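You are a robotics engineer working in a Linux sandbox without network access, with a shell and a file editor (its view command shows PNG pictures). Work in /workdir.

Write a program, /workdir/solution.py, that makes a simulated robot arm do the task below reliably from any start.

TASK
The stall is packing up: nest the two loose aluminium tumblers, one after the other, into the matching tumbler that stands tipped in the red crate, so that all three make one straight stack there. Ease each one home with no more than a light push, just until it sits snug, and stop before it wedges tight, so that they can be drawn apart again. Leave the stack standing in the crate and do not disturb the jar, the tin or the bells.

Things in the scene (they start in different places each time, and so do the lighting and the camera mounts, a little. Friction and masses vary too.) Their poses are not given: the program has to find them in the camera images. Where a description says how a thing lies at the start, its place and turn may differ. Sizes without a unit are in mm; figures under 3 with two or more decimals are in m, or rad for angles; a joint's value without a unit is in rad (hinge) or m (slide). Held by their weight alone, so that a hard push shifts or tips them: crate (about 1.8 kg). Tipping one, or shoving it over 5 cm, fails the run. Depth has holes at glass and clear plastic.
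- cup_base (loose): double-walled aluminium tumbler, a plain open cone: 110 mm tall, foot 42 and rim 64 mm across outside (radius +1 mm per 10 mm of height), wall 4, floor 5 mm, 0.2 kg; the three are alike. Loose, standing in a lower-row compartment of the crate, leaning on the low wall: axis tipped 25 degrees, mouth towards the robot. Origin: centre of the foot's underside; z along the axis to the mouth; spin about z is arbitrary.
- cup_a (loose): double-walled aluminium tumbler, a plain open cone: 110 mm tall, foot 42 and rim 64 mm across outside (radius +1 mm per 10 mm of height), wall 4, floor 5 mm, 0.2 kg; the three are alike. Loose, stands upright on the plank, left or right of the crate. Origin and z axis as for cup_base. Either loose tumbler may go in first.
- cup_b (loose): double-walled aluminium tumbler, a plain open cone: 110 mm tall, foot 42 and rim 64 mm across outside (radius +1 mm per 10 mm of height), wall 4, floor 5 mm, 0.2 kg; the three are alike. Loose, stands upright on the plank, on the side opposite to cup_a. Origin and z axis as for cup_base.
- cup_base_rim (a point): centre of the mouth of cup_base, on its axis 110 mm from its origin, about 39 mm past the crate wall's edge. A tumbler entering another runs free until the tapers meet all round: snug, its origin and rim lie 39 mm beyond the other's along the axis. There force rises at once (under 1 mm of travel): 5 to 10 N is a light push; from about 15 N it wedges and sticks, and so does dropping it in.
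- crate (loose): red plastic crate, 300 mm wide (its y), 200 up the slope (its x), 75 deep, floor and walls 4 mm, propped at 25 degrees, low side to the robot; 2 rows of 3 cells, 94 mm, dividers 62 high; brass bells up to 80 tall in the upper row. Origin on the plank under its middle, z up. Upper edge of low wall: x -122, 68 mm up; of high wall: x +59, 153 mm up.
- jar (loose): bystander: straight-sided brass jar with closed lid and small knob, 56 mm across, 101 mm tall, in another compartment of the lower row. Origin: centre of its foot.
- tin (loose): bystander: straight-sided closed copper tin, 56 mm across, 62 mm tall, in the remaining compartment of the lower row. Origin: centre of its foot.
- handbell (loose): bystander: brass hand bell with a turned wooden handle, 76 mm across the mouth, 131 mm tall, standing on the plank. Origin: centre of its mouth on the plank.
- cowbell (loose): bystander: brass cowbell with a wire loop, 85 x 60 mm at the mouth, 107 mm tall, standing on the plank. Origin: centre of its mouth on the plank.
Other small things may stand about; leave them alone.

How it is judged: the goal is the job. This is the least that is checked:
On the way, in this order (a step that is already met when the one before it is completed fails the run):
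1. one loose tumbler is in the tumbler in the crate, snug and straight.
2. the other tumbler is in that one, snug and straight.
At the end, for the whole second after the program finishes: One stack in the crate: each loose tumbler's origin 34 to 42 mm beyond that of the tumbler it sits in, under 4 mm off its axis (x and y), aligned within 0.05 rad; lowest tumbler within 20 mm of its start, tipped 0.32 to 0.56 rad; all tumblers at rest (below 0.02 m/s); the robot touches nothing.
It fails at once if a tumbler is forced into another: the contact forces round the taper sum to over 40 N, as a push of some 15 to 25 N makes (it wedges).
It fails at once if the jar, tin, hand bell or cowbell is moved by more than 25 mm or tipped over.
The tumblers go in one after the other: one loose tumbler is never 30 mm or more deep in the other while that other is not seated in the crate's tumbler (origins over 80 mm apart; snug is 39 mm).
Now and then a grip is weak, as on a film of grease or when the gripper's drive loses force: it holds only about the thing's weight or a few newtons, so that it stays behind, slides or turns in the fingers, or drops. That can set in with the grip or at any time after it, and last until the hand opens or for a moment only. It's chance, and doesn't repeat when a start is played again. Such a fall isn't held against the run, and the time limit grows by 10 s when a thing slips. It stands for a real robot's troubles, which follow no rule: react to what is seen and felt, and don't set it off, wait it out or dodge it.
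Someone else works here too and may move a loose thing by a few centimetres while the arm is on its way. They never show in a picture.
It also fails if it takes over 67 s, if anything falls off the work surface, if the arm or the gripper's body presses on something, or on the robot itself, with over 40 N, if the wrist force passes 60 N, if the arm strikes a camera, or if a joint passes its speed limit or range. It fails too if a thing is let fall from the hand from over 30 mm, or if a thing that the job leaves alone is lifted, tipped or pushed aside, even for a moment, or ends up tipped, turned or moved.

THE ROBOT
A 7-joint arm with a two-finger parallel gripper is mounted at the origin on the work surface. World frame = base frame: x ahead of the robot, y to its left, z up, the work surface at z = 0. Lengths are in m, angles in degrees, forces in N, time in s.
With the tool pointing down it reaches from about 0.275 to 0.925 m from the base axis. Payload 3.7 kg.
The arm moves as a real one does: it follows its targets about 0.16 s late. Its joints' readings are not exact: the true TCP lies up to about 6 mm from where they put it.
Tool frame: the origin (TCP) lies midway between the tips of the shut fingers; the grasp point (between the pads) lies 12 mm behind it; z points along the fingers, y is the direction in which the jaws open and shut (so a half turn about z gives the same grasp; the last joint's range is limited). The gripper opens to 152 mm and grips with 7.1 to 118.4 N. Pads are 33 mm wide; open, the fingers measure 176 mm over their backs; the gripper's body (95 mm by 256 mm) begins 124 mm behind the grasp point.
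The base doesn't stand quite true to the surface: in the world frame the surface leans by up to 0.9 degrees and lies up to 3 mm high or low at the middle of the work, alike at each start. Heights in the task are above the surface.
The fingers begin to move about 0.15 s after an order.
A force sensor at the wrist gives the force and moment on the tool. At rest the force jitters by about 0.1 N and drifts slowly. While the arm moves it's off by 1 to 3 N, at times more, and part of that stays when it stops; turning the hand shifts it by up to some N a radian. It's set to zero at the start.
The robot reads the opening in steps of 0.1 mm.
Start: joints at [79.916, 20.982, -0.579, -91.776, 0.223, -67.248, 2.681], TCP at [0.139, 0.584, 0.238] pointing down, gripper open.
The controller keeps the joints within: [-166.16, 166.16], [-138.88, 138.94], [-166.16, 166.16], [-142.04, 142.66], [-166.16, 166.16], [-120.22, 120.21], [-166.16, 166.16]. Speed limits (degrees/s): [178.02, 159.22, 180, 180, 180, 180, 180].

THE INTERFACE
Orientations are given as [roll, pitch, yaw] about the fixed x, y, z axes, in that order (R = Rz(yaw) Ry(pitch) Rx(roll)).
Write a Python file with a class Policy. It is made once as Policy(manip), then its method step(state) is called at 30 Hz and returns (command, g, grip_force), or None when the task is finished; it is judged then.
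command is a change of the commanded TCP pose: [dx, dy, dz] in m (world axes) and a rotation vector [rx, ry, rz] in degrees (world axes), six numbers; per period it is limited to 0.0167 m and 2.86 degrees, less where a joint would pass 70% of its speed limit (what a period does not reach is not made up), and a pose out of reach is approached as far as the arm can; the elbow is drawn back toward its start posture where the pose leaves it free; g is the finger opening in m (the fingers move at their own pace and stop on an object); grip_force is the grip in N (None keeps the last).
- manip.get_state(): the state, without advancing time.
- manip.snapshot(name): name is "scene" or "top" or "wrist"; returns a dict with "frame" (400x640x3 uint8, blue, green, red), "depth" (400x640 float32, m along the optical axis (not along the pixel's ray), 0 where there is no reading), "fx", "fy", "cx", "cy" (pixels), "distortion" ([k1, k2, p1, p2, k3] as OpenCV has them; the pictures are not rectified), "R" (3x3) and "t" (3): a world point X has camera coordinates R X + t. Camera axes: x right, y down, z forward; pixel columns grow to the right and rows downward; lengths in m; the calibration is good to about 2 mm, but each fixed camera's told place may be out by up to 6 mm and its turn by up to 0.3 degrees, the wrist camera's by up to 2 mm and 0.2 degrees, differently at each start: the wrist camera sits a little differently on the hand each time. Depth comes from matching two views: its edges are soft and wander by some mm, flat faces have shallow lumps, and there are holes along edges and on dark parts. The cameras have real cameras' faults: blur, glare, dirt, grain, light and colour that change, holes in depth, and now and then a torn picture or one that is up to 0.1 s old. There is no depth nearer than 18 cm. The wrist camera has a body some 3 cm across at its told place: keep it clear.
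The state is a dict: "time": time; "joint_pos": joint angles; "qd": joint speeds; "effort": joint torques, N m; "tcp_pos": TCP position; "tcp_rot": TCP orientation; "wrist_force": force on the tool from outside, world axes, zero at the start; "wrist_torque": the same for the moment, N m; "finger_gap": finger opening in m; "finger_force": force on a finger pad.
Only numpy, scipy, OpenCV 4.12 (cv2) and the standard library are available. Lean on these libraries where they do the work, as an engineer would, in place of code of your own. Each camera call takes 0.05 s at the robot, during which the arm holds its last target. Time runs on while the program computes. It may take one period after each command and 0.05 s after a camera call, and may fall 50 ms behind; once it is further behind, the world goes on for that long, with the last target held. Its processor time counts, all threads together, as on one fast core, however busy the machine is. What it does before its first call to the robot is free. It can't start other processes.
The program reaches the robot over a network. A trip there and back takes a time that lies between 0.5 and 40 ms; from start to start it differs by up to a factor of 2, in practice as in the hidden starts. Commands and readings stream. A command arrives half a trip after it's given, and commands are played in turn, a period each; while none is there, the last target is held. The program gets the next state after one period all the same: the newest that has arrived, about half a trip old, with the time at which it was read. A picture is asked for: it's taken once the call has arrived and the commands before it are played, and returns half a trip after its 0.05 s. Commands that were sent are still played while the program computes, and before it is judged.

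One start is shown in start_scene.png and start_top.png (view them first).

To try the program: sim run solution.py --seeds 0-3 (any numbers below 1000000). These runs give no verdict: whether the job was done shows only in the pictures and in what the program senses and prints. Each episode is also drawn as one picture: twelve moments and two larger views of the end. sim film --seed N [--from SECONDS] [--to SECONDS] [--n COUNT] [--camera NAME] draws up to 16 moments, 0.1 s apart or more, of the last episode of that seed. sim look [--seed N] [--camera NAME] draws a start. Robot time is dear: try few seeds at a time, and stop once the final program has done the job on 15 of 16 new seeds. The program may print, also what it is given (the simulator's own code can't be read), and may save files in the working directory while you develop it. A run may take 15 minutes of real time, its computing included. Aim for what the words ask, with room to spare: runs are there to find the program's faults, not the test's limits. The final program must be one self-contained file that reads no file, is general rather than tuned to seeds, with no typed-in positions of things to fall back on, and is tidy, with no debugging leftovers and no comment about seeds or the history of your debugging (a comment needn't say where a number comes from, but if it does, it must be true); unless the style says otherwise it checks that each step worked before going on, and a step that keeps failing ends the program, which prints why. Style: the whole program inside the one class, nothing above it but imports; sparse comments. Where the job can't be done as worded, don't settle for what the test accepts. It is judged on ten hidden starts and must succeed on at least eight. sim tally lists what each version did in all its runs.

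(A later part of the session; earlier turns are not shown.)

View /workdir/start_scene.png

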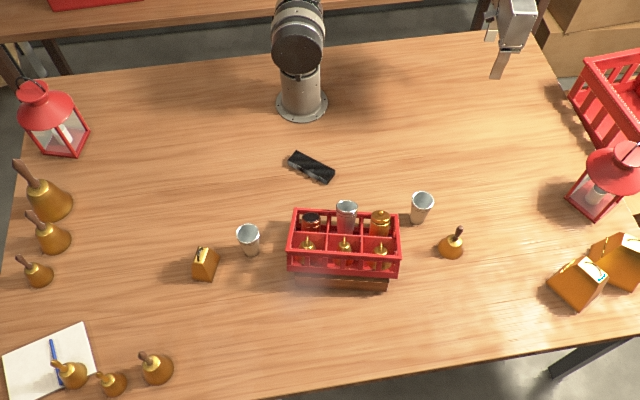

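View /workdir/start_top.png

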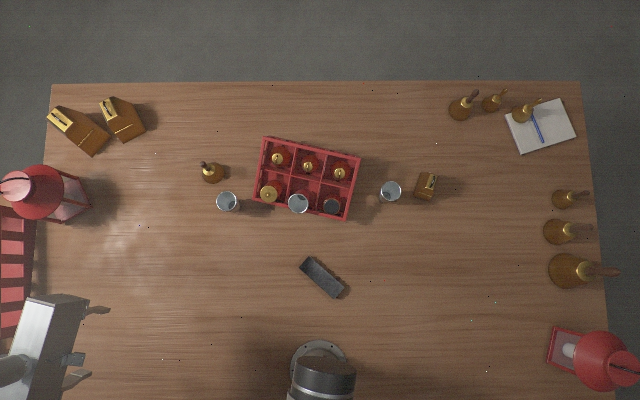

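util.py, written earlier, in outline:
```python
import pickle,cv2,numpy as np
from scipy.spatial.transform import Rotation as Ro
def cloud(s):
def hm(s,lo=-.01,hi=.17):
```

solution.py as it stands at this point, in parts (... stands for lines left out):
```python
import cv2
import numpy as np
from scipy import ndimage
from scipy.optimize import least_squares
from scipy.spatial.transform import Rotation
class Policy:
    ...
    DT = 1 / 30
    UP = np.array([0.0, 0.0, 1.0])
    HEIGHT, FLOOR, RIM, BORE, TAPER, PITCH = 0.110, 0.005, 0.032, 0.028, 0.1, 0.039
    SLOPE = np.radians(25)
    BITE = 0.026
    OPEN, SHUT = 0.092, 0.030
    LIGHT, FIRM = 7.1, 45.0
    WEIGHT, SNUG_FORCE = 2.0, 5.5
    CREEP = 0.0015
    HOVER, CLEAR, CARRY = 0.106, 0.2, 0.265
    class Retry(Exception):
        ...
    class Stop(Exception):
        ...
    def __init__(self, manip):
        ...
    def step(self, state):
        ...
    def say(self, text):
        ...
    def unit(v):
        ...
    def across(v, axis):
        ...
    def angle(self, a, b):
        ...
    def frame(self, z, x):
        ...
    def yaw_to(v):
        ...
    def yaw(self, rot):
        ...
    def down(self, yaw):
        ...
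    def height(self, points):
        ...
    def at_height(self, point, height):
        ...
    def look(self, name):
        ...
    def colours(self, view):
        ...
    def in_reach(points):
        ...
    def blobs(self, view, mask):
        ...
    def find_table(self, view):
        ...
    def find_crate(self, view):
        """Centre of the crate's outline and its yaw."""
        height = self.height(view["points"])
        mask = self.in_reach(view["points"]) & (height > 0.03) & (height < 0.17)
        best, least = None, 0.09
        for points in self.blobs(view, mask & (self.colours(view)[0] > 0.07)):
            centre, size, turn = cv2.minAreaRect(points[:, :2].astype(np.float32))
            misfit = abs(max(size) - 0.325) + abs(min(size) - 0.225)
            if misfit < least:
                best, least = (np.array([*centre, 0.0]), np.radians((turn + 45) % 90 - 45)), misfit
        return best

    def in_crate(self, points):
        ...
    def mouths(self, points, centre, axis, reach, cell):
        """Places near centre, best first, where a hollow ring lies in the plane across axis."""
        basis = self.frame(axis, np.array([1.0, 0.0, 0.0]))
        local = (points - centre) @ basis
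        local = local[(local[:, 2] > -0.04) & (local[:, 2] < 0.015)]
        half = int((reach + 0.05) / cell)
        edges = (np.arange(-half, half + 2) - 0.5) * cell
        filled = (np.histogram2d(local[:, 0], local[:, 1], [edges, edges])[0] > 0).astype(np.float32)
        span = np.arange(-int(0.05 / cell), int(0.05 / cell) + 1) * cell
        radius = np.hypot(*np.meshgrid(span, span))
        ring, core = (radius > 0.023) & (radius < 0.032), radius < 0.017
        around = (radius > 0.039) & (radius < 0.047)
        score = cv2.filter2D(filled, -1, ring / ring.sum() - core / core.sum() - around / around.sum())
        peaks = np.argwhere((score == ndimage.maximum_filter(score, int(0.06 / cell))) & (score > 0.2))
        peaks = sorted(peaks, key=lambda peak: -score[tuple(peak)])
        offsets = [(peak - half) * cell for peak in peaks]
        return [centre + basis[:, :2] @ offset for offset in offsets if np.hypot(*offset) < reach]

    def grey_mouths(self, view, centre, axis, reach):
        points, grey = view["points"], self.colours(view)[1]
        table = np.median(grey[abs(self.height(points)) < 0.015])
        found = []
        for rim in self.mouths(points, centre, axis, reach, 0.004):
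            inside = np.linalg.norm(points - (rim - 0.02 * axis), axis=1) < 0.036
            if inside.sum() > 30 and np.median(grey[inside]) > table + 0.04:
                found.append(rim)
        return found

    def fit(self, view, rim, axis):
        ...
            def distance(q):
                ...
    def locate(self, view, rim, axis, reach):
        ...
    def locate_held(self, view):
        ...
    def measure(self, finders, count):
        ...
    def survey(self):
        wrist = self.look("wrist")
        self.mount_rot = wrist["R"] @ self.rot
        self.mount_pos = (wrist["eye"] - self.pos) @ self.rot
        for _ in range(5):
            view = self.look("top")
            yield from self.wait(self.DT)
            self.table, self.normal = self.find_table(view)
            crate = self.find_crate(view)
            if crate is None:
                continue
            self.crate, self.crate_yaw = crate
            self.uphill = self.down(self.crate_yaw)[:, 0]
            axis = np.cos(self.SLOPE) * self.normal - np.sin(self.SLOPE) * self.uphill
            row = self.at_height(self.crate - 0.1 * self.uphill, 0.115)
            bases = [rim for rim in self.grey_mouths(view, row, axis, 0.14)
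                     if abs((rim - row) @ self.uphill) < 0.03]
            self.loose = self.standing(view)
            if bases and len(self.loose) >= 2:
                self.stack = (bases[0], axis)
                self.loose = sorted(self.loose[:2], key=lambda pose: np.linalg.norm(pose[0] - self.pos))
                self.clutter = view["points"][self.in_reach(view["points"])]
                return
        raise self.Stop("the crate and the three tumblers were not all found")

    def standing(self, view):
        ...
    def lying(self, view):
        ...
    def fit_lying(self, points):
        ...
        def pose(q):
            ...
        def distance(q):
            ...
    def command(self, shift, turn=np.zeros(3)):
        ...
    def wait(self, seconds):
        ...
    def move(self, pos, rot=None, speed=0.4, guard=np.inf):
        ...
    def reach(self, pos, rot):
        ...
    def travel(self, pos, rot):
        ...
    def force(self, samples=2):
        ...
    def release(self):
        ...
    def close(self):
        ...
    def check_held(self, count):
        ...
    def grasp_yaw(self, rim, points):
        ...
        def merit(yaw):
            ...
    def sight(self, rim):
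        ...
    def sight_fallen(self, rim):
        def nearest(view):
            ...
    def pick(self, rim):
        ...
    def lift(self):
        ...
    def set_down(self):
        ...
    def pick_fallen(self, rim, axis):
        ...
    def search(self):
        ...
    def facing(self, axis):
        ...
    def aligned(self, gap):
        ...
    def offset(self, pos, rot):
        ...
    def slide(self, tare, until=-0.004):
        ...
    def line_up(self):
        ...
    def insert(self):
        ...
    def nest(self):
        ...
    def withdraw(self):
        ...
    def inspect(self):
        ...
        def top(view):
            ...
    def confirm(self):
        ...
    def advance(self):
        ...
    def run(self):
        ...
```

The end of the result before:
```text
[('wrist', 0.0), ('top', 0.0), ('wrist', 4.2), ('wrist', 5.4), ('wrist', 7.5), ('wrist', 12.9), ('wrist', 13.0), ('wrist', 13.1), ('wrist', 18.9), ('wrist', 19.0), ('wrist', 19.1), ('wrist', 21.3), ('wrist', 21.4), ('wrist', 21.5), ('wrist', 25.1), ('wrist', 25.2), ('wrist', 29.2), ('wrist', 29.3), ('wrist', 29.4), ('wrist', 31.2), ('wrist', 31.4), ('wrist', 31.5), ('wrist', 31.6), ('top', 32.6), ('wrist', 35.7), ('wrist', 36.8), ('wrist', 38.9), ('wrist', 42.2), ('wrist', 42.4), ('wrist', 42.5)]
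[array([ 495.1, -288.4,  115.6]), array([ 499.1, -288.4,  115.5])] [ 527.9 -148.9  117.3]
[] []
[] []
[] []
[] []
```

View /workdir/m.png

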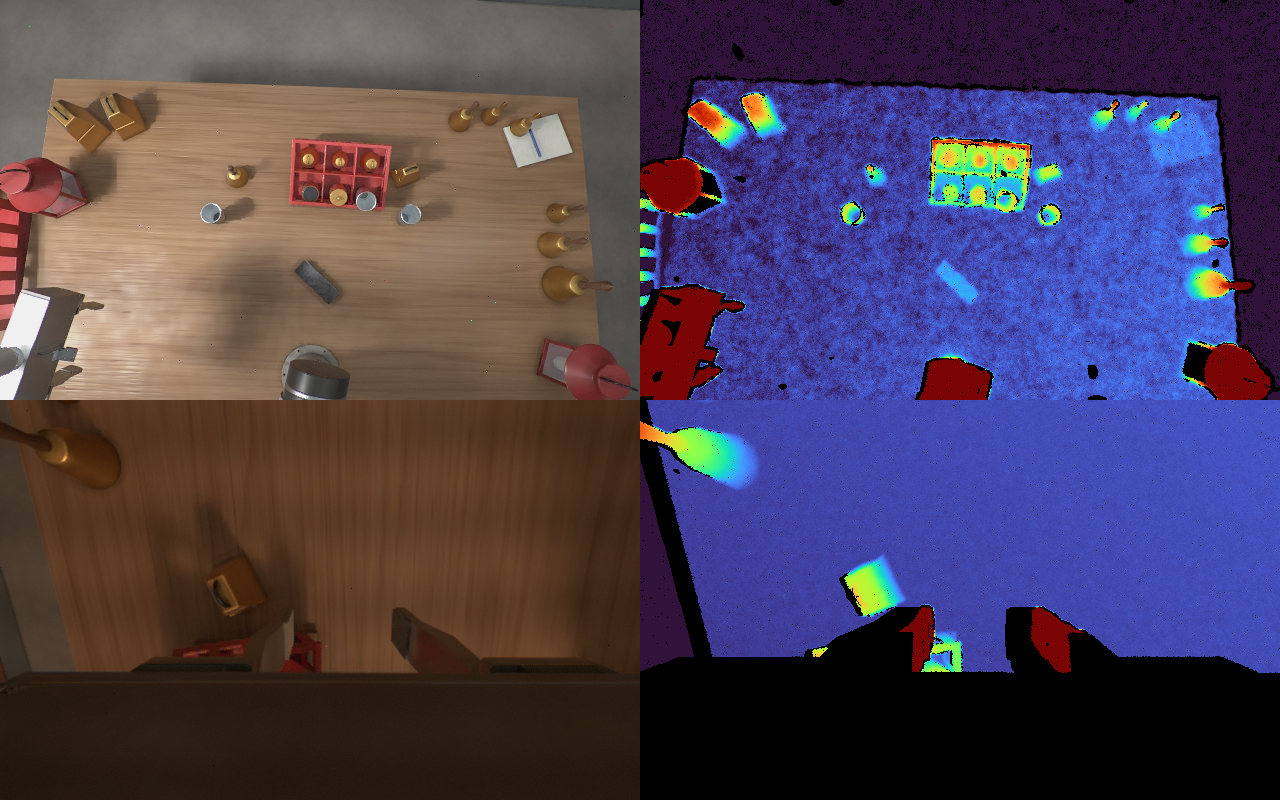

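```bash
cd /workdir; python3 - <<'E'
s=open('solution.py').read()
def rep(a,b):
    global s
    assert s.count(a)==1,a
    s=s.replace(a,b)
rep('''        peaks = sorted(peaks, key=lambda peak: -score[tuple(peak)])
        offsets = [(peak - half) * cell for peak in peaks]
        return [centre + basis[:, :2] @ offset for offset in offsets if np.hypot(*offset) < reach]
''','''        found = []
        for peak in sorted(peaks, key=lambda peak: -score[tuple(peak)]):
            rim = centre + basis[:, :2] @ (peak - half) * cell
            if np.linalg.norm(rim - centre) < reach and all(np.linalg.norm(rim - r) > 0.05 for r in found):
                found.append(rim)
        return found
''')
rep('''        for _ in range(5):
            view = self.look("top")
''','''        for attempt, name in enumerate(("top", "top", "top", "scene", "top", "scene")):
            view = self.look(name)
''')
rep("if bases and len(self.loose) >= 2:","if bases and (len(self.loose) >= 2 or attempt >= 2):")
rep("the crate and the three tumblers were not all found","the crate with its tumbler cannot be found")
open('solution.py','w').write(s)
E
cat > t5.py <<'E'
from util import *
import glob,types
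np.set_printoptions(suppress=True,precision=0,linewidth=200)
src=open('solution.py').read().replace("                found.append(rim)\n        return found\n\n    def grey","                found.append(rim);self.sc[tuple(rim)]=round(float(score[tuple(peak)]),2)\n        return found\n\n    def grey").replace("            if inside.sum() > 30 and","            self.sc[tuple(rim)]=(self.sc[tuple(rim)],round(float(np.median(grey[inside])-table),2))\n            if inside.sum() > 30 and")
S=types.ModuleType('s');exec(src,S.__dict__)
class M:
    def __init__(s,d):s.d=d
    def snapshot(s,n):return s.d[n]
D=[]
for f in sorted(glob.glob('data/s*.pkl')):
    d=pickle.load(open(f,'rb'));D+=[(f,d),(f+' scene',{**d,'top':d['scene']})]
for f in sorted(glob.glob('data/r*.pkl')):
    try:_,sh=pickle.load(open(f,'rb'))
    except Exception:continue
    D.append((f,{'wrist':sh[0][1],'top':sh[1][1],'scene':sh[1][1],'st':sh[0][2]}))
for f,d in D:
    p=S.Policy(M(d));p.sc={};p.goal_pos=np.zeros(3);p.goal_rot=np.eye(3);p.job=p.survey()
    try:
        while p.step(d['st']) is not None:pass
        used=[tuple(p.stack[0])]+[tuple(l[0]) for l in p.loose]
        print(f,round(np.degrees(p.crate_yaw)),p.stack[0]*1e3,[p.sc[u] for u in used],'others',[v for k,v in p.sc.items() if min(np.linalg.norm(np.array(k)-u) for u in used)>.03],len(p.lying(p.look('top'))))
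    except Exception as e:print(f,e)
E
python3 t5.py 2>&1 | grep -v Warn
```

```text
data/s0.pkl 6 [498. 159. 118.] [(0.49, 0.21), (0.61, 0.18), (0.53, 0.23)] others [(0.37, -0.11), (0.35, -0.15)] 0
data/s0.pkl scene 7 [498. 155. 130.] [(0.39, 0.06), (0.2, 0.24), (0.32, 0.22)] others [(0.34, 0.01), (0.25, 0.09)] 0
data/s1.pkl -9 [494. 146. 116.] [(0.56, 0.25), (0.61, 0.26), (0.58, 0.26)] others [(0.38, -0.27), (0.23, -0.16), (0.22, -0.16), (0.22, -0.14)] 0
data/s1.pkl scene -9 [484. 149. 122.] [(0.31, 0.15), (0.6, 0.29), (0.77, 0.28)] others [(0.43, -0.36), (0.33, 0.14)] 0
data/s10.pkl 3 [613. 124. 104.] [(0.35, 0.25), (0.6, 0.25), (0.49, 0.25)] others [(0.26, -0.28), (0.21, -0.14)] 0
data/s10.pkl scene the crate with its tumbler cannot be found
data/s11.pkl 3 [571.  -4. 118.] [(0.47, 0.18), (0.53, 0.18), (0.61, 0.18)] others [(0.21, 0.15)] 0
data/s11.pkl scene 4 [571. -14. 121.] [(0.36, 0.18), (0.27, 0.27), (0.63, 0.26)] others [(0.32, -0.22), (0.26, 0.18), (0.25, -0.2)] 0
data/s2.pkl 19 [544.  96. 111.] [(0.49, 0.23), (0.68, 0.23), (0.45, 0.24)] others [(0.31, -0.14), (0.31, -0.17), (0.24, 0.17), (0.24, -0.19), (0.22, -0.07)] 0
data/s2.pkl scene 21 [555.  87. 121.] [(0.35, 0.18), (0.33, 0.26), (0.49, 0.26)] others [(0.39, -0.2), (0.34, -0.06), (0.26, 0.16)] 0
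data/s3.pkl -15 [ 531. -103.  120.] [(0.47, 0.24), (0.52, 0.24), (0.73, 0.23)] others [(0.32, -0.3), (0.24, -0.17)] 0
data/s3.pkl scene -14 [ 526. -101.  123.] [(0.28, 0.13), (0.37, 0.25), (0.38, 0.26)] others [(0.26, -0.03), (0.22, -0.12)] 0
data/s4.pkl -19 [556.  28. 112.] [(0.58, 0.22), (0.53, 0.22), (0.55, 0.22)] others [(0.27, -0.31)] 0
data/s4.pkl scene the crate with its tumbler cannot be found
data/s5.pkl 4 [547.  91. 104.] [(0.56, 0.24), (0.5, 0.24), (0.53, 0.24)] others [(0.3, -0.02), (0.27, -0.05), (0.25, -0.14)] 0
data/s5.pkl scene the crate with its tumbler cannot be found
data/s6.pkl -5 [500. -39. 115.] [(0.53, 0.26), (0.65, 0.26), (0.59, 0.25)] others [(0.34, -0.28), (0.3, -0.19)] 0
data/s6.pkl scene -7 [493. -28. 127.] [(0.3, 0.14), (0.26, 0.25), (0.61, 0.26)] others [(0.24, 0.08)] 0
data/s7.pkl 2 [494.   8. 111.] [(0.46, 0.24), (0.68, 0.24), (0.55, 0.24)] others [(0.26, -0.19)] 0
data/s7.pkl scene the crate with its tumbler cannot be found
data/s8.pkl 20 [535. 101. 115.] [(0.49, 0.26), (0.5, 0.27), (0.48, 0.26)] others [(0.35, -0.23), (0.28, -0.15), (0.27, -0.15)] 0
data/s8.pkl scene 20 [543. 100. 123.] [(0.23, 0.13), (0.34, 0.29), (0.3, 0.29)] others [(0.34, -0.33), (0.25, 0.04)] 0
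data/s9.pkl 29 [534.  45. 123.] [(0.62, 0.19), (0.46, 0.19), (0.66, 0.19)] others [(0.43, -0.07), (0.22, -0.08), (0.21, 0.12)] 0
data/s9.pkl scene the crate with its tumbler cannot be found
data/r1911.pkl -8 [623. -21. 123.] [(0.42, 0.21), (0.67, 0.22), (0.56, 0.22)] others [(0.2, -0.13)] 0
data/r2207.pkl 29 [534.  45. 123.] [(0.62, 0.19), (0.46, 0.19), (0.66, 0.19)] others [(0.43, -0.07), (0.22, -0.08), (0.21, 0.12)] 0
data/r2273.pkl -16 [572.  25. 127.] [(0.56, 0.21), (0.5, 0.2), (0.59, 0.21)] others [(0.33, -0.31), (0.33, -0.16), (0.24, -0.33), (0.2, -0.12)] 0
data/r2366.pkl -39 [629.  23. 110.] [(0.61, 0.24), (0.49, 0.26), (0.46, 0.25)] others [(0.22, -0.05), (0.22, -0.14)] 0
data/r2627.pkl -15 [542.  46. 114.] [(0.6, 0.25), (0.64, 0.26), (0.64, 0.27)] others [(0.21, -0.17)] 0
data/r3001.pkl 2 [494.   8. 111.] [(0.46, 0.24), (0.68, 0.24), (0.55, 0.24)] others [(0.26, -0.19)] 0
data/r329.pkl -15 [ 531. -103.  120.] [(0.47, 0.24), (0.52, 0.24), (0.73, 0.23)] others [(0.32, -0.3), (0.24, -0.17)] 0
data/r3482.pkl -10 [555.  89. 114.] [(0.47, 0.2), (0.47, 0.2), (0.43, 0.2)] others [(0.27, 0.2), (0.4, -0.3), (0.23, -0.21)] 0
data/r4156.pkl -19 [556.  28. 112.] [(0.58, 0.22), (0.53, 0.22), (0.55, 0.22)] others [(0.27, -0.31)] 0
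data/r4272.pkl 20 [535. 101. 115.] [(0.49, 0.26), (0.5, 0.27), (0.48, 0.26)] others [(0.35, -0.23), (0.28, -0.15), (0.27, -0.15)] 0
data/r5794.pkl 3 [613. 124. 104.] [(0.35, 0.25), (0.6, 0.25), (0.49, 0.25)] others [(0.26, -0.28), (0.21, -0.14)] 0
data/r5925.pkl 4 [575. -19. 101.] [(0.54, 0.23), (0.39, 0.24), (0.6, 0.24)] others [(0.31, -0.15), (0.21, -0.13)] 0
data/r6155.pkl 4 [547.  91. 104.] [(0.56, 0.24), (0.5, 0.24), (0.53, 0.24)] others [(0.3, -0.02), (0.27, -0.05), (0.25, -0.14)] 0
data/r712.pkl -2 [ 528. -149.  117.] [(0.64, 0.23), (0.6, 0.26), (0.6, 0.25)] others [] 0
data/r8136.pkl -5 [500. -39. 115.] [(0.53, 0.26), (0.65, 0.26), (0.59, 0.25)] others [(0.34, -0.28), (0.3, -0.19)] 0
data/r8138.pkl 1 [482.  87. 116.] [(0.46, 0.22), (0.6, 0.22), (0.7, 0.22)] others [(0.34, -0.11), (0.27, -0.16)] 0
data/r834.pkl -16 [547. 197. 113.] [(0.64, 0.23), (0.65, 0.24), (0.5, 0.23)] others [(0.43, -0.1), (0.35, -0.14)] 0
data/r866.pkl 3 [571.  -4. 118.] [(0.47, 0.18), (0.53, 0.18), (0.61, 0.18)] others [(0.21, 0.15)] 0
data/r8786.pkl 6 [498. 159. 118.] [(0.49, 0.21), (0.61, 0.18), (0.53, 0.23)] others [(0.37, -0.11), (0.35, -0.15)] 0
data/r9366.pkl -9 [494. 146. 116.] [(0.56, 0.25), (0.61, 0.26), (0.58, 0.26)] others [(0.38, -0.27), (0.23, -0.16), (0.22, -0.16), (0.22, -0.14)] 0
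data/r939.pkl 19 [544.  96. 111.] [(0.49, 0.23), (0.68, 0.23), (0.45, 0.24)] others [(0.31, -0.14), (0.31, -0.17), (0.24, 0.17), (0.24, -0.19), (0.22, -0.07)] 0
```

```bash
cd /workdir; python3 - <<'E'
s=open('solution.py').read()
def rep(a,b):
    global s
    assert s.count(a)==1,a
    s=s.replace(a,b)
rep('''        for attempt, name in enumerate(("top", "top", "top", "scene", "top", "scene")):
            view = self.look(name)
''','''        for attempt in range(6):
            view = self.look("top")
''')
rep('''                best, least = (np.array([*centre, 0.0]), np.radians((turn + 45) % 90 - 45)), misfit
''','''                turn += 90 if size[0] > size[1] else 0
                best, least = (np.array([*centre, 0.0]), np.radians((turn + 90) % 180 - 90)), misfit
''')
rep('''            if inside.sum() > 30 and np.median(grey[inside]) > table + 0.04:
''','''            tall = np.sum((points[inside] - rim) @ axis > -0.025)
            if tall > 25 and np.median(grey[inside]) > table + 0.04:
''')
open('solution.py','w').write(s)
s=open('t5.py').read()
s=s.replace('if inside.sum() > 30 and','if tall > 25 and').replace("-table),2))","-table),2),int(tall))").replace(",(f+' scene',{**d,'top':d['scene']})","").replace("len(p.lying(p.look('top')))","len(p.standing(p.look('scene')))").replace("if min(np","if v[1]>0 and min(np")
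open('t5.py','w').write(s)
E
python3 t5.py 2>&1 | grep -v Warn
```

```text
data/s0.pkl 6 [498. 159. 118.] [(0.49, 0.21, 109), (0.61, 0.18, 85), (0.53, 0.23, 57)] others [] 1
data/s1.pkl -9 [494. 146. 116.] [(0.56, 0.25, 107), (0.61, 0.26, 72), (0.58, 0.26, 71)] others [] 2
data/s10.pkl 3 [613. 124. 104.] [(0.35, 0.25, 72), (0.6, 0.25, 63), (0.49, 0.25, 44)] others [] 1
data/s11.pkl 3 [571.  -4. 118.] [(0.47, 0.18, 76), (0.53, 0.18, 39), (0.61, 0.18, 71)] others [(0.21, 0.15, 104)] 2
data/s2.pkl 19 [544.  96. 111.] [(0.49, 0.23, 66), (0.68, 0.23, 89), (0.45, 0.24, 39)] others [(0.24, 0.17, 9)] 2
data/s3.pkl -15 [ 531. -103.  120.] [(0.47, 0.24, 87), (0.52, 0.24, 79), (0.73, 0.23, 60)] others [] 2
data/s4.pkl -19 [556.  28. 112.] [(0.58, 0.22, 85), (0.53, 0.22, 62), (0.55, 0.22, 73)] others [] 1
data/s5.pkl 4 [547.  91. 104.] [(0.56, 0.24, 84), (0.5, 0.24, 51), (0.53, 0.24, 37)] others [] 1
data/s6.pkl -5 [500. -39. 115.] [(0.53, 0.26, 84), (0.65, 0.26, 92), (0.59, 0.25, 80)] others [] 1
data/s7.pkl 2 [494.   8. 111.] [(0.46, 0.24, 74), (0.68, 0.24, 96), (0.55, 0.24, 57)] others [] 2
data/s8.pkl 20 [535. 101. 115.] [(0.49, 0.26, 81), (0.5, 0.27, 51), (0.48, 0.26, 51)] others [] 2
data/s9.pkl 29 [534.  45. 123.] [(0.62, 0.19, 55), (0.46, 0.19, 57), (0.66, 0.19, 59)] others [(0.21, 0.12, 13)] 2
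data/r1911.pkl -8 [623. -21. 123.] [(0.42, 0.21, 59), (0.67, 0.22, 79), (0.56, 0.22, 58)] others [] 2
data/r2207.pkl 29 [534.  45. 123.] [(0.62, 0.19, 55), (0.46, 0.19, 57), (0.66, 0.19, 59)] others [(0.21, 0.12, 13)] 2
data/r2273.pkl -16 [572.  25. 127.] [(0.56, 0.21, 67), (0.5, 0.2, 51), (0.59, 0.21, 62)] others [] 2
data/r2366.pkl -39 [629.  23. 110.] [(0.61, 0.24, 85), (0.49, 0.26, 34), (0.46, 0.25, 53)] others [] 2
data/r2627.pkl -15 [542.  46. 114.] [(0.6, 0.25, 87), (0.64, 0.26, 83), (0.64, 0.27, 93)] others [] 2
data/r3001.pkl 2 [494.   8. 111.] [(0.46, 0.24, 74), (0.68, 0.24, 96), (0.55, 0.24, 57)] others [] 2
data/r329.pkl -15 [ 531. -103.  120.] [(0.47, 0.24, 87), (0.52, 0.24, 79), (0.73, 0.23, 60)] others [] 2
data/r3482.pkl -10 [555.  89. 114.] [(0.47, 0.2, 73), (0.47, 0.2, 52), (0.43, 0.2, 76)] others [(0.27, 0.2, 0)] 2
data/r4156.pkl -19 [556.  28. 112.] [(0.58, 0.22, 85), (0.53, 0.22, 62), (0.55, 0.22, 73)] others [] 2
data/r4272.pkl 20 [535. 101. 115.] [(0.49, 0.26, 81), (0.5, 0.27, 51), (0.48, 0.26, 51)] others [] 2
data/r5794.pkl 3 [613. 124. 104.] [(0.35, 0.25, 72), (0.6, 0.25, 63), (0.49, 0.25, 44)] others [] 2
data/r5925.pkl 4 [575. -19. 101.] [(0.54, 0.23, 73), (0.39, 0.24, 47), (0.6, 0.24, 67)] others [] 2
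data/r6155.pkl 4 [547.  91. 104.] [(0.56, 0.24, 84), (0.5, 0.24, 51), (0.53, 0.24, 37)] others [] 2
data/r712.pkl -2 [ 528. -149.  117.] [(0.64, 0.23, 87), (0.6, 0.26, 67), (0.6, 0.25, 60)] others [] 2
data/r8136.pkl -5 [500. -39. 115.] [(0.53, 0.26, 84), (0.65, 0.26, 92), (0.59, 0.25, 80)] others [] 2
data/r8138.pkl 1 [482.  87. 116.] [(0.46, 0.22, 90), (0.6, 0.22, 58), (0.7, 0.22, 70)] others [] 2
data/r834.pkl -16 [547. 197. 113.] [(0.64, 0.23, 110), (0.65, 0.24, 83), (0.5, 0.23, 50)] others [] 2
data/r866.pkl 3 [571.  -4. 118.] [(0.47, 0.18, 76), (0.53, 0.18, 39), (0.61, 0.18, 71)] others [(0.21, 0.15, 104)] 2
data/r8786.pkl 6 [498. 159. 118.] [(0.49, 0.21, 109), (0.61, 0.18, 85), (0.53, 0.23, 57)] others [] 2
data/r9366.pkl -9 [494. 146. 116.] [(0.56, 0.25, 107), (0.61, 0.26, 72), (0.58, 0.26, 71)] others [] 2
data/r939.pkl 19 [544.  96. 111.] [(0.49, 0.23, 66), (0.68, 0.23, 89), (0.45, 0.24, 39)] others [(0.24, 0.17, 9)] 2
```

```bash
cd /workdir; sed -i 's/if tall > 25 and/if tall > 15 and/' solution.py; cat solution.py
```

```bash
cd /workdir; sim run solution.py --seeds 100-107
```

```text
import cv2
import numpy as np
from scipy import ndimage
from scipy.optimize import least_squares
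from scipy.spatial.transform import Rotation


class Policy:
    """Nests two tumblers into the one in the crate. A tumbler's pose is (rim centre, axis)."""

    DT = 1 / 30
    UP = np.array([0.0, 0.0, 1.0])
    HEIGHT, FLOOR, RIM, BORE, TAPER, PITCH = 0.110, 0.005, 0.032, 0.028, 0.1, 0.039
    SLOPE = np.radians(25)
    BITE = 0.026
    OPEN, SHUT = 0.092, 0.030
    LIGHT, FIRM = 7.1, 45.0
    WEIGHT, SNUG_FORCE = 2.0, 5.5
    CREEP = 0.0015
    HOVER, CLEAR, CARRY = 0.106, 0.2, 0.265

    class Retry(Exception):
        """A step failed and the job can go on."""

    class Stop(Exception):
        """The job cannot go on."""

    def __init__(self, manip):
        self.manip = manip
        self.rays = {}
        self.opening, self.grip = self.OPEN, self.LIGHT
        self.holding = self.over_stack = False
        self.nested = 0
        self.forces = []
        self.job = self.run()

    def step(self, state):
        self.state = state
        self.pos = np.array(state["tcp_pos"])
        self.rot = Rotation.from_euler("xyz", state["tcp_rot"], degrees=True).as_matrix()
        self.forces = self.forces[-7:] + [np.array(state["wrist_force"])]
        try:
            command = next(self.job)
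        except StopIteration:
            return None
        return command, self.opening, self.grip

    def say(self, text):
        print(f"{self.state['time']:5.1f} s  {text}")

    # Geometry

    @staticmethod
    def unit(v):
        return v / np.linalg.norm(v)

    @staticmethod
    def across(v, axis):
        return v - np.multiply.outer(v @ axis, axis)

    def angle(self, a, b):
        return np.degrees(np.arccos(np.clip(a @ b, -1, 1)))

    def frame(self, z, x):
        x = self.unit(self.across(x, z))
        return np.column_stack([x, np.cross(z, x), z])

    @staticmethod
    def yaw_to(v):
        return np.arctan2(v[1], v[0])

    def yaw(self, rot):
        return self.yaw_to(rot[:, 0])

    def down(self, yaw):
        return self.frame(-self.normal, np.array([np.cos(yaw), np.sin(yaw), 0.0]))

    def height(self, points):
        return (points - self.table) @ self.normal

    def at_height(self, point, height):
        return point + (height - self.height(point)) * self.normal

    # Vision

    def look(self, name):
        shot = self.manip.snapshot(name)
        if name not in self.rays:
            rows, cols = shot["depth"].shape
            matrix = np.array([[shot["fx"], 0, shot["cx"]], [0, shot["fy"], shot["cy"]], [0, 0, 1]])
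            pixels = np.dstack(np.meshgrid(np.arange(cols), np.arange(rows))).reshape(-1, 1, 2)
            flat = cv2.undistortPoints(pixels.astype(float), matrix, np.array(shot["distortion"]))
            self.rays[name] = np.column_stack([flat[:, 0], np.ones(len(flat))])
        valid = np.flatnonzero(shot["depth"] > 0)
        eye = -shot["R"].T @ shot["t"]
        depth = shot["depth"].ravel()[valid]
        points = eye + (self.rays[name][valid] * depth[:, None]) @ shot["R"]
        return {"eye": eye, "R": shot["R"], "points": points, "depth": depth,
                "valid": valid, "frame": shot["frame"]}

    def colours(self, view):
        """How red and how grey each point is, whatever the brightness."""
        blurred = cv2.GaussianBlur(view["frame"].astype(np.float32), (0, 0), 1.2) + 1
        b, g, r = blurred.reshape(-1, 3)[view["valid"]].T
        return (r - g) / (r + g) - (g - b) / (g + b), (b - r) / (b + r)

    @staticmethod
    def in_reach(points):
        distance = np.hypot(points[..., 0], points[..., 1])
        return (distance > 0.22) & (distance < 0.88) & (points[..., 0] > 0.1)

    def blobs(self, view, mask):
        image = np.zeros(view["frame"].shape[:2], np.uint8)
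        image.ravel()[view["valid"][mask]] = 1
        labels, _ = ndimage.label(cv2.morphologyEx(image, cv2.MORPH_CLOSE, np.ones((3, 3))))
        labels = labels.ravel()[view["valid"][mask]]
        points = view["points"][mask]
        return [points[labels == i] for i in np.flatnonzero(np.bincount(labels, minlength=1) > 60)]

    def find_table(self, view):
        points = view["points"][self.in_reach(view["points"])][::7]
        design = np.column_stack([points[:, :2], np.ones(len(points))])
        plane = np.zeros(3)
        for tolerance in (0.025, 0.012, 0.006):
            near = abs(points[:, 2] - design @ plane) < tolerance
            plane = np.linalg.lstsq(design[near], points[near, 2], rcond=None)[0]
        return plane[2] * self.UP, self.unit(np.array([-plane[0], -plane[1], 1.0]))

    def find_crate(self, view):
        """Centre of the crate's outline and its yaw."""
        height = self.height(view["points"])
        mask = self.in_reach(view["points"]) & (height > 0.03) & (height < 0.17)
        best, least = None, 0.09
        for points in self.blobs(view, mask & (self.colours(view)[0] > 0.07)):
            centre, size, turn = cv2.minAreaRect(points[:, :2].astype(np.float32))
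            misfit = abs(max(size) - 0.325) + abs(min(size) - 0.225)
            if misfit < least:
                turn += 90 if size[0] > size[1] else 0
                best, least = (np.array([*centre, 0.0]), np.radians((turn + 90) % 180 - 90)), misfit
        return best

    def in_crate(self, points):
        local = (points - self.crate) @ self.down(self.crate_yaw)
        return (abs(local[..., 0]) < 0.125) & (abs(local[..., 1]) < 0.165)

    def mouths(self, points, centre, axis, reach, cell):
        """Places near centre, best first, where a hollow ring lies in the plane across axis."""
        basis = self.frame(axis, np.array([1.0, 0.0, 0.0]))
        local = (points - centre) @ basis
        local = local[(local[:, 2] > -0.04) & (local[:, 2] < 0.015)]
        half = int((reach + 0.05) / cell)
        edges = (np.arange(-half, half + 2) - 0.5) * cell
        filled = (np.histogram2d(local[:, 0], local[:, 1], [edges, edges])[0] > 0).astype(np.float32)
        span = np.arange(-int(0.05 / cell), int(0.05 / cell) + 1) * cell
        radius = np.hypot(*np.meshgrid(span, span))
        ring, core = (radius > 0.023) & (radius < 0.032), radius < 0.017
        around = (radius > 0.039) & (radius < 0.047)
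        score = cv2.filter2D(filled, -1, ring / ring.sum() - core / core.sum() - around / around.sum())
        peaks = np.argwhere((score == ndimage.maximum_filter(score, int(0.06 / cell))) & (score > 0.2))
        found = []
        for peak in sorted(peaks, key=lambda peak: -score[tuple(peak)]):
            rim = centre + basis[:, :2] @ (peak - half) * cell
            if np.linalg.norm(rim - centre) < reach and all(np.linalg.norm(rim - r) > 0.05 for r in found):
                found.append(rim)
        return found

    def grey_mouths(self, view, centre, axis, reach):
        points, grey = view["points"], self.colours(view)[1]
        table = np.median(grey[abs(self.height(points)) < 0.015])
        found = []
        for rim in self.mouths(points, centre, axis, reach, 0.004):
            inside = np.linalg.norm(points - (rim - 0.02 * axis), axis=1) < 0.036
            tall = np.sum((points[inside] - rim) @ axis > -0.025)
            if tall > 15 and np.median(grey[inside]) > table + 0.04:
                found.append(rim)
        return found

    def fit(self, view, rim, axis):
        """Fits the inner cone and floor to the depth seen through the mouth; None if it is not there."""
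        eye = view["eye"]
        points = view["points"][((view["points"] - rim) ** 2).sum(axis=1) < 0.15 ** 2]
        for scale in (0.004, 0.002, 0.001):
            rays = points - eye
            hits = eye + rays * ((rim - eye) @ axis / (rays @ axis))[:, None]
            seen = points[((hits - rim) ** 2).sum(axis=1) < 0.025 ** 2]
            if len(seen) < 250:
                return None
            seen = seen[::len(seen) // 900 + 1] - rim
            side = self.frame(axis, view["R"][0])[:, :2]

            def distance(q):
                offset = seen - q[:3]
                z = offset @ self.unit(axis + side @ q[3:])
                radius = np.sqrt(np.maximum((offset ** 2).sum(axis=1) - z ** 2, 0))
                return np.maximum(radius - self.BORE - self.TAPER * z, self.FLOOR - self.HEIGHT - z)

            result = least_squares(distance, np.zeros(5), loss="cauchy", f_scale=scale,
                                   x_scale=[1, 1, 1, 10, 10], ftol=1e-3, max_nfev=12)
            rim, axis = rim + result.x[:3], self.unit(axis + side @ result.x[3:])
        deep = np.percentile((seen - result.x[:3]) @ axis, 5) < -0.05
        return (rim, axis) if deep and np.mean(abs(result.fun) < 0.0015) > 0.7 else None

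    def locate(self, view, rim, axis, reach):
        for guess in self.mouths(view["points"], rim, axis, reach, 0.002)[:3]:
            pose = self.fit(view, guess, axis)
            if pose and abs((pose[0] - rim) @ axis) < 0.025 and self.angle(pose[1], axis) < 12:
                return pose
        return None

    def locate_held(self, view):
        """Pose of the held tumbler in the tool frame."""
        rot = view["R"].T @ self.mount_rot
        pos = view["eye"] - rot @ self.mount_pos
        rim, axis = self.held
        guesses = [(rim, axis)] + [(np.array([0, 0, -0.012]), self.unit(np.array([lean, 0, -1])))
                                   for lean in (0, 0.25, -0.25)]
        for rim, axis in guesses:
            pose = self.fit(view, pos + rot @ rim, rot @ axis)
            if pose and np.linalg.norm(pose[0] - pos) < 0.05:
                return (pose[0] - pos) @ rot, pose[1] @ rot
        return None

    def measure(self, finders, count):
        """Each finder's pose, averaged over several wrist pictures that agree."""
        found = [[] for _ in finders]
        for _ in range(count + 3):
            self.view = self.look("wrist")
            for finder, poses in zip(finders, found):
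                pose = finder(self.view)
                if pose:
                    poses[:] = [p for p in poses if np.linalg.norm(p[0] - pose[0]) < 0.003] + [pose]
            yield from self.wait(self.DT)
            if all(len(poses) >= count for poses in found):
                break
        means = [np.mean(poses, axis=0) if poses else None for poses in found]
        return [None if mean is None else (mean[0], self.unit(mean[1])) for mean in means]

    def survey(self):
        wrist = self.look("wrist")
        self.mount_rot = wrist["R"] @ self.rot
        self.mount_pos = (wrist["eye"] - self.pos) @ self.rot
        for attempt in range(6):
            view = self.look("top")
            yield from self.wait(self.DT)
            self.table, self.normal = self.find_table(view)
            crate = self.find_crate(view)
            if crate is None:
                continue
            self.crate, self.crate_yaw = crate
            self.uphill = self.down(self.crate_yaw)[:, 0]
            axis = np.cos(self.SLOPE) * self.normal - np.sin(self.SLOPE) * self.uphill
            row = self.at_height(self.crate - 0.1 * self.uphill, 0.115)
            bases = [rim for rim in self.grey_mouths(view, row, axis, 0.14)
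                     if abs((rim - row) @ self.uphill) < 0.03]
            self.loose = self.standing(view)
            if bases and (len(self.loose) >= 2 or attempt >= 2):
                self.stack = (bases[0], axis)
                self.loose = sorted(self.loose[:2], key=lambda pose: np.linalg.norm(pose[0] - self.pos))
                self.clutter = view["points"][self.in_reach(view["points"])]
                return
        raise self.Stop("the crate with its tumbler cannot be found")

    def standing(self, view):
        rims = self.grey_mouths(view, self.at_height(self.crate, self.HEIGHT), self.normal, 0.7)
        return [(rim, self.normal) for rim in rims if self.in_reach(rim) and not self.in_crate(rim)]

    def lying(self, view):
        """Tumblers on their sides on the plank."""
        points, grey = view["points"], self.colours(view)[1]
        height = self.height(points)
        table = np.median(grey[abs(height) < 0.015])
        mask = (height > 0.028) & (height < 0.14) & (grey > table + 0.02) & self.in_reach(points)
        poses = [self.fit_lying(blob) for blob in self.blobs(view, mask)]
        return [pose for pose in poses if pose]

    def fit_lying(self, points):
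        if not 0.045 < np.percentile(self.height(points), 95) < 0.075:
            return None
        points = points[::len(points) // 600 + 1]
        middle = self.at_height(points.mean(axis=0), self.RIM - self.TAPER * self.HEIGHT / 2)
        long_way = np.linalg.svd((points - middle)[:, :2], full_matrices=False)[2][0]

        def pose(q):
            basis = self.down(q[0])
            axis = self.unit(basis[:, 0] + self.TAPER * self.normal)
            ends = np.percentile((points - middle) @ axis, [1, 99])
            rim = middle + q[1] * basis[:, 1] + (ends.mean() + self.HEIGHT / 2) * axis
            return self.at_height(rim, self.RIM + q[2]), axis, np.ptp(ends)

        def distance(q):
            rim, axis, _ = pose(q)
            radius = np.linalg.norm(self.across(points - rim, axis), axis=1)
            return radius - self.RIM - self.TAPER * ((points - rim) @ axis)

        heading = np.arctan2(long_way[1], long_way[0])
        best = min((least_squares(distance, [yaw, 0, 0], loss="cauchy", f_scale=0.002, x_scale=[20, 1, 1],
                                  ftol=1e-3, max_nfev=15) for yaw in (heading, heading + np.pi)),
                   key=lambda result: result.cost)
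        rim, axis, length = pose(best.x)
        good = abs(length - self.HEIGHT) < 0.025 and np.median(abs(best.fun)) < 0.003
        return (rim, axis) if good else None

    # Motion

    def command(self, shift, turn=np.zeros(3)):
        self.goal_pos = self.goal_pos + shift
        self.goal_rot = Rotation.from_rotvec(turn, degrees=True).as_matrix() @ self.goal_rot
        yield np.concatenate([shift, turn])
        if self.holding and self.state["finger_gap"] < 0.045:
            self.holding = False
            self.over_stack |= np.linalg.norm(self.across(self.pos - self.stack[0], self.stack[1])) < 0.08
            raise self.Retry("the tumbler is not in the fingers")

    def wait(self, seconds):
        for _ in range(round(seconds / self.DT)):
            yield from self.command(np.zeros(3))

    def move(self, pos, rot=None, speed=0.4, guard=np.inf):
        shift = pos - self.goal_pos
        turn = np.zeros(3)
        if rot is not None:
            turn = Rotation.from_matrix(rot @ self.goal_rot.T).as_rotvec(degrees=True)
        length = np.linalg.norm(shift)
        seconds = max(1.5 * length / speed, 1.5 * np.linalg.norm(turn) / 75, np.sqrt(5 * length), 0.1)
        u = np.linspace(0, 1, int(seconds / self.DT) + 2)
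        tare = self.force(5)
        for part in np.diff(u * u * (3 - 2 * u)):
            yield from self.command(part * shift, part * turn)
            if np.linalg.norm(self.force() - tare) > guard:
< truncated lines 330-392 >
...'s yaw that keeps the fingers clear of points, with the least turning."""
        height = self.height(points)
        offset = self.across(points[(height > 0.06) & (height < 0.16)] - rim, self.normal)
        distance = np.linalg.norm(offset, axis=1)
        offset = offset[(distance > 0.047) & (distance < 0.13)]
        now = self.yaw(self.goal_rot)

        def merit(yaw):
            local = abs(offset @ self.down(yaw))
            gaps = np.hypot(np.maximum(local[:, 0] - 0.017, 0), np.maximum(local[:, 1] - 0.07, 0))
            room = np.sort(np.append(gaps, [0.025] * 4))[3]
            return room - 0.002 * abs(yaw - now) - 0.0015 * abs(yaw - self.side)

        yaws = self.yaw_to(rim) + np.radians(np.arange(-110, 111, 10))
        return max(np.append(yaws, np.clip(now, yaws[0], yaws[-1])), key=merit)

    def sight(self, rim):
        pose, = yield from self.measure([lambda view: self.locate(view, rim, self.normal, 0.1)], 1)
        if pose is None:
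            raise self.Retry("no tumbler stands where one was seen")
        return pose[0]

    def sight_fallen(self, rim):
        def nearest(view):
            return min(self.lying(view), key=lambda pose: np.linalg.norm(pose[0] - rim), default=None)

        pose, = yield from self.measure([nearest], 1)
        if pose is None:
            raise self.Retry("no tumbler lies where one was seen")
        return pose

    def pick(self, rim):
        clutter = self.clutter[np.linalg.norm(self.across(self.clutter - rim, self.normal), axis=1) > 0.047]
        yield from self.travel(self.at_height(rim, self.CLEAR), self.down(self.grasp_yaw(rim, clutter)))
        rim = yield from self.sight(rim)
        rot = self.down(self.grasp_yaw(rim, np.vstack([clutter, self.view["points"][::3]])))
        if abs(self.yaw(rot) - self.yaw(self.goal_rot)) > 0.3:
            yield from self.move(self.at_height(rim, self.CLEAR), rot)
        for _ in range(3):
            for _ in range(3):
                yield from self.reach(rim + 0.02 * self.normal, rot)
                before, rim = rim, (yield from self.sight(rim))
                if np.linalg.norm(rim - before) < 0.006:
                    break
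            yield from self.move(rim - self.BITE * self.normal, speed=0.08, guard=10)
            yield from self.wait(0.2)
            if (yield from self.lift()):
                return
            self.say("the grip is weak; gripping again")
            yield from self.release()
        raise self.Retry("the tumbler keeps slipping")

    def lift(self):
        """Grips, lifts a little and tells whether the tumbler came along; if not it is left standing."""
        start = self.goal_pos
        try:
            yield from self.close()
            yield from self.move(start + 0.012 * self.normal)
            self.grip = self.FIRM
            yield from self.wait(0.3)
            yield from self.check_held(1)
            if -self.held[0][2] > self.BITE - 0.006 and self.state["finger_force"] > self.FIRM / 2:
                return True
            yield from self.set_down()
        except self.Retry:
            yield from self.release()
        return False

    def set_down(self):
        """Stands the held tumbler on the plank below it and returns its rim."""
        rim, axis = self.held
        rot = Rotation.align_vectors([self.normal], [self.goal_rot @ axis])[0].as_matrix() @ self.goal_rot
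        spot = self.at_height(self.goal_pos + self.goal_rot @ rim, self.HEIGHT)
        if self.angle(axis, -self.UP) > 3:
            yield from self.reach(spot + 0.008 * self.normal - rot @ rim, rot)
        self.grip = self.LIGHT
        yield from self.wait(0.2)
        tare = self.force(5)
        while (self.force() - tare) @ self.normal < 2.5:
            gap = self.height(self.pos + self.rot @ rim) - self.HEIGHT
            if gap < -0.008:
                break
            yield from self.command(-np.clip(2 * gap, 0.012, 0.15) * self.DT * self.normal)
        yield from self.release()
        return spot

    def pick_fallen(self, rim, axis):
        """Pinches a fallen tumbler lightly by the rim and raises it, so that it swings upright."""
        for _ in range(3):
            heading = self.yaw_to(axis)
            yaw = min(heading + np.pi * np.arange(-1, 2), key=lambda y: abs(y - self.yaw_to(rim)))
            rot = self.down(yaw)
            yield from self.travel(self.at_height(rim - 0.03 * axis - 0.02 * rot[:, 0], self.CLEAR), rot)
            first = yield from self.sight_fallen(rim)
            yield from self.wait(0.25)
            expected, (rim, axis) = axis, (yield from self.sight_fallen(rim))
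            if np.linalg.norm(first[0] - rim) < 0.004 and self.angle(expected, axis) < 30:
                break
        ahead = self.unit(self.across(axis, self.normal))
        rot = self.frame(-self.normal, ahead * np.sign(ahead @ rot[:, 0]))
        yield from self.move(self.at_height(rim, 0.15), rot)
        yield from self.reach(self.at_height(rim, 0.075), rot)
        yield from self.move(rim - 0.02 * self.normal, speed=0.08, guard=10)
        yield from self.wait(0.2)
        yield from self.close()
        foot = self.at_height(rim - self.HEIGHT * ahead, self.height(self.goal_pos))
        u = np.linspace(0, 1, 50)
        for swing in np.pi / 2 * u * u * (3 - 2 * u):
            point = foot + self.HEIGHT * np.cos(swing) * ahead + 0.092 * np.sin(swing) * self.normal
            yield from self.command(point - self.goal_pos)
        yield from self.wait(0.5)
        yield from self.check_held(1)
        if self.angle(self.held[1], -self.UP) < 6 and -self.held[0][2] > 0.015:
            self.grip = self.FIRM
            return
        rim = yield from self.set_down()
        yield from self.move(self.goal_pos - 0.04 * self.goal_rot[:, 2])
        yield from self.pick(rim)

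    def search(self):
        """Looks for loose tumblers with the fixed cameras, if need be with the arm out of their way."""
        yield from self.wait(0.7)
        for _ in range(2):
            for name in ("top", "scene", "top"):
                view = self.look(name)
                yield from self.wait(self.DT)
                self.loose = self.lying(view) + self.standing(view)
                if self.loose:
                    return
            bearing = 1.2 if self.pos[1] > 0 else -1.2
            aside = np.array([0.5 * np.cos(bearing), 0.5 * np.sin(bearing), 0.3])
            yield from self.travel(aside, self.down(np.clip(self.yaw(self.goal_rot), bearing - 1.5, bearing + 1.5)))
        raise self.Stop("no loose tumbler can be found on the plank")

    # Nesting

    def facing(self, axis):
        return self.frame(-axis, self.down(self.side)[:, 0])

    def aligned(self, gap):
        """Tool pose that puts the held tumbler on the stack's axis, gap short of snug."""
        rim, axis = self.stack
        rot = self.facing(axis)
        rot = Rotation.align_vectors([axis], [rot @ self.held[1]])[0].as_matrix() @ rot
        return rim + (self.PITCH + gap) * axis - rot @ self.held[0], rot

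    def offset(self, pos, rot):
        """Travel left to snug, and how far the held tumbler's lower half is off the stack's axis."""
        rim, axis = self.stack
        error = pos + rot @ (self.held[0] - 0.07 * self.held[1]) - rim
        return error @ axis + 0.07 - self.PITCH, self.across(error, axis)

    def slide(self, tare, until=-0.004):
        """Feeds the tumbler along the axis, yielding to side forces; False if it sticks on the way."""
        axis = self.stack[1]
        give, trim = np.zeros(3), np.zeros(3)
        speed = stuck = 0.0
        for _ in range(round(9 / self.DT)):
            gap, error = self.offset(self.pos, self.rot)
            force = self.force() - tare
            push, lateral = force @ axis, self.across(force, axis)
            rub = np.linalg.norm(lateral)
            # The arm answers late, so stop on the force that is about to come.
            coming = push + max((self.force() - np.mean(self.forces[-5:-3], axis=0)) @ axis, 0)
            if gap < until or (gap < 0.004 and push > 3.5 and coming > self.SNUG_FORCE + min(rub, 2)):
                return True
            stuck = stuck + self.DT if push > 5 and gap > 0.004 else 0
            if stuck > 0.8:
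                return False
            speed = min(np.clip(1.5 * (gap - 0.002), self.CREEP, 0.04), speed + 0.1 * self.DT)
            if push > 3:
                speed = min(speed, self.CREEP if gap < 0.004 else 0.004) * np.clip((9.5 - push) / 5, -1, 1)
            if rub > 1:
                give = np.clip(give + 0.0006 * min(rub - 1, 4) * lateral / rub * self.DT, -0.004, 0.004)
            trim += 0.4 * (give - error) * self.DT
            wanted = give + trim + 0.4 * (give - error)
            steer = np.clip(8 * (wanted - self.offset(self.goal_pos, self.goal_rot)[1]), -0.015, 0.015)
            yield from self.command((steer - speed * axis) * self.DT)
        return False

    def line_up(self):
        """Measures the stack and the held tumbler in the same pictures, then moves over the stack."""
        for _ in range(3):
            pos, rot = self.aligned(self.HOVER)
            pos = pos - 0.06 * rot[:, 0]
            far = np.linalg.norm(pos - self.goal_pos) > 0.09
            yield from (self.travel if far else self.reach)(pos, rot)
            stack, held = yield from self.measure(
                [lambda view: self.locate(view, *self.stack, 0.08), self.locate_held], 3)
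            if held is None:
                raise self.Retry("the tumbler cannot be seen in the fingers")
            turned, self.held = self.angle(held[1], self.held[1]), held
            if stack is None:
                continue
            moved, self.stack = np.linalg.norm(stack[0] - self.stack[0]), stack
            if turned < 5 and moved < 0.02:
                yield from self.reach(*self.aligned(self.HOVER))
                return
        raise self.Stop("the held tumbler cannot be lined up with the stack")

    def insert(self):
        # The light grip is a fuse: the tumbler slides in it before a push can wedge it.
        self.grip = self.LIGHT
        yield from self.wait(0.2)
        tare = self.force(6)
        if not (yield from self.slide(tare, 0.04)):
            return False
        for _ in range(2):
            yield from self.wait(0.25)
            yield from self.check_held(2)
            gap = self.offset(self.goal_pos, self.goal_rot)[0]
            if gap > 0.01 and self.angle(self.goal_rot @ self.held[1], self.stack[1]) > 1.5:
                yield from self.reach(*self.aligned(gap))
            if (yield from self.slide(tare)):
                return True
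        return False

    def nest(self):
        for _ in range(3):
            yield from self.line_up()
            self.over_stack = True
            if (yield from self.insert()):
                self.opening = self.OPEN
                yield from self.command(0.0005 * self.stack[1])
                yield from self.release()
                return
            self.say("the tumbler sticks on the way in; lining up again")
            yield from self.withdraw()
        raise self.Stop("the tumbler does not go home")

    def withdraw(self):
        gap = self.offset(self.goal_pos, self.goal_rot)[0]
        self.grip = self.FIRM
        yield from self.move(self.goal_pos + (self.HOVER - gap) * self.stack[1], speed=0.1)

    def inspect(self):
        """Backs the empty hand off the stack and returns the pose of its top tumbler."""
        rim, axis = self.stack
        rot = self.facing(axis)
        level = (self.goal_pos - rim) @ axis
        clear = np.clip(level + 0.05, 0.085, 0.17)
        yield from self.move(self.goal_pos + max(clear - level, 0) * axis)
        yield from self.reach(rim + clear * axis - 0.045 * rot[:, 0], rot)

        def top(view):
            poses = (self.locate(view, rim + up * axis, axis, 0.05) for up in (self.PITCH, 0, 0.075))
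            return next(filter(None, poses), None)

        pose, = yield from self.measure([top], 3)
        if pose is None:
            raise self.Stop("the top of the stack cannot be made out")
        return pose

    def confirm(self):
        """Counts the tumbler if it sits snug; takes hold of it again if it stands proud."""
        rim, axis = yield from self.inspect()
        self.over_stack = False
        rise = (rim - self.stack[0]) @ self.stack[1]
        if rise < self.PITCH / 2:
            raise self.Retry("the tumbler is not in the stack")
        if rise < self.PITCH + 0.003:
            self.stack = (rim, axis)
            self.nested += 1
            self.say(f"tumbler {self.nested} is nested, {1000 * rise:.1f} mm beyond the one below")
            return
        self.over_stack = True
        yield from self.reach(rim + 0.02 * axis, self.facing(axis))
        yield from self.move(rim - self.BITE * axis, speed=0.06, guard=10)
        yield from self.wait(0.8)
        tare = self.force(6) - self.WEIGHT * self.normal
        yield from self.close()
        yield from self.wait(0.2)
        yield from self.check_held(2)
        if (yield from self.slide(tare)):
            yield from self.release()
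        else:
            yield from self.withdraw()
        raise self.Retry(f"the tumbler stood {1000 * (rise - self.PITCH):.0f} mm proud")

    # The job

    def advance(self):
        if not self.holding and not self.over_stack:
            yield from self.release()
            if not self.loose:
                yield from self.move(self.at_height(self.goal_pos, max(self.CLEAR, self.height(self.goal_pos))))
                yield from self.search()
            rim, axis = self.loose.pop(0)
            if self.angle(axis, self.normal) > 45:
                yield from self.pick_fallen(rim, axis)
            else:
                yield from self.pick(rim)
        if self.holding:
            if self.over_stack:
                yield from self.withdraw()
            yield from self.nest()
        yield from self.release()
        yield from self.confirm()

    def run(self):
        self.goal_pos, self.goal_rot = self.pos, self.rot
        setbacks = 0
        try:
            yield from self.survey()
            # Jaws along the slope, so that the tumbler cannot swing on them; camera to the handier side.
            left = self.yaw_to(self.stack[0]) - self.crate_yaw > -0.15
            self.side = self.crate_yaw + (np.pi / 2 if left else -np.pi / 2)
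            while self.nested < 2:
                try:
                    yield from self.advance()
                except self.Retry as reason:
                    setbacks += 1
                    if setbacks > 5:
                        raise self.Stop(f"too many setbacks; the last: {reason}")
                    self.say(f"setback: {reason}")
            self.say("done: the three tumblers make one stack")
        except self.Stop as reason:
            self.say(f"giving up: {reason}")
```

```text
seed 100: ran (38.16 s)
  peaks (forces smoothed over 0.04 s; joint_speed as a share of its limit): {'wrist_N': 6.42, 'joint_speed': 0.33}
  printed:
     19.3 s  tumbler 1 is nested, 38.9 mm beyond the one below
     36.8 s  tumbler 2 is nested, 39.7 mm beyond the one below
     36.8 s  done: the three tumblers make one stack
seed 101: ran (44.76 s, 0.11 s of it while the program computed)
  peaks (forces smoothed over 0.04 s; joint_speed as a share of its limit): {'wrist_N': 17.64, 'joint_speed': 0.6}
  printed:
     19.2 s  tumbler 1 is nested, 39.3 mm beyond the one below
     31.2 s  the tumbler sticks on the way in; lining up again
     43.4 s  tumbler 2 is nested, 39.8 mm beyond the one below
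     43.4 s  done: the three tumblers make one stack
seed 102: ran (38.48 s, 0.1 s of it while the program computed)
  peaks (forces smoothed over 0.04 s; joint_speed as a share of its limit): {'wrist_N': 7.4, 'joint_speed': 0.59}; upsets: ['cup_a was moved 26 mm at 19.6 s']
  printed:
     17.9 s  tumbler 1 is nested, 40.3 mm beyond the one below
     37.2 s  tumbler 2 is nested, 40.2 mm beyond the one below
     37.2 s  done: the three tumblers make one stack
seed 103: ran (39.12 s, 0.17 s of it while the program computed)
  peaks (forces smoothed over 0.04 s; joint_speed as a share of its limit): {'wrist_N': 6.38, 'joint_speed': 0.31}; upsets: ['cup_a was moved 18 mm at 1.5 s']
  printed:
     19.6 s  tumbler 1 is nested, 39.5 mm beyond the one below
     37.8 s  tumbler 2 is nested, 39.4 mm beyond the one below
     37.8 s  done: the three tumblers make one stack
seed 104: ran (37.62 s, 0.1 s of it while the program computed)
  peaks (forces smoothed over 0.04 s; joint_speed as a share of its limit): {'wrist_N': 6.27, 'joint_speed': 0.43}
  printed:
     18.2 s  tumbler 1 is nested, 39.6 mm beyond the one below
     36.3 s  tumbler 2 is nested, 39.8 mm beyond the one below
     36.3 s  done: the three tumblers make one stack
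seed 105: ran (39.85 s)
  peaks (forces smoothed over 0.04 s; joint_speed as a share of its limit): {'wrist_N': 5.62, 'joint_speed': 0.3}; upsets: ['cup_a was moved 29 mm at 22.0 s']
  printed:
     20.6 s  tumbler 1 is nested, 39.9 mm beyond the one below
     38.5 s  tumbler 2 is nested, 39.5 mm beyond the one below
     38.5 s  done: the three tumblers make one stack
seed 106: ran (39.07 s, 0.15 s of it while the program computed)
  peaks (forces smoothed over 0.04 s; joint_speed as a share of its limit): {'wrist_N': 7.65, 'joint_speed': 0.38}
  printed:
     19.3 s  tumbler 1 is nested, 39.3 mm beyond the one below
     37.7 s  tumbler 2 is nested, 38.9 mm beyond the one below
     37.7 s  done: the three tumblers make one stack
seed 107: ran (34.53 s, 0.15 s of it while the program computed)
  peaks (forces smoothed over 0.04 s; joint_speed as a share of its limit): {'wrist_N': 8.0, 'joint_speed': 0.38}
  printed:
     17.4 s  tumbler 1 is nested, 40.1 mm beyond the one below
     33.2 s  tumbler 2 is nested, 39.9 mm beyond the one below
     33.2 s  done: the three tumblers make one stack
seed 100 drawn, picture: /workdir/pics/film_46_100.png
seed 101 drawn, picture: /workdir/pics/film_46_101.png
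seed 102 drawn, picture: /workdir/pics/film_46_102.png
seed 103 drawn, picture: /workdir/pics/film_46_103.png
seed 104 drawn, picture: /workdir/pics/film_46_104.png
seed 105 drawn, picture: /workdir/pics/film_46_105.png
seed 106 drawn, picture: /workdir/pics/film_46_106.png
seed 107 drawn, picture: /workdir/pics/film_46_107.png
8 run
```

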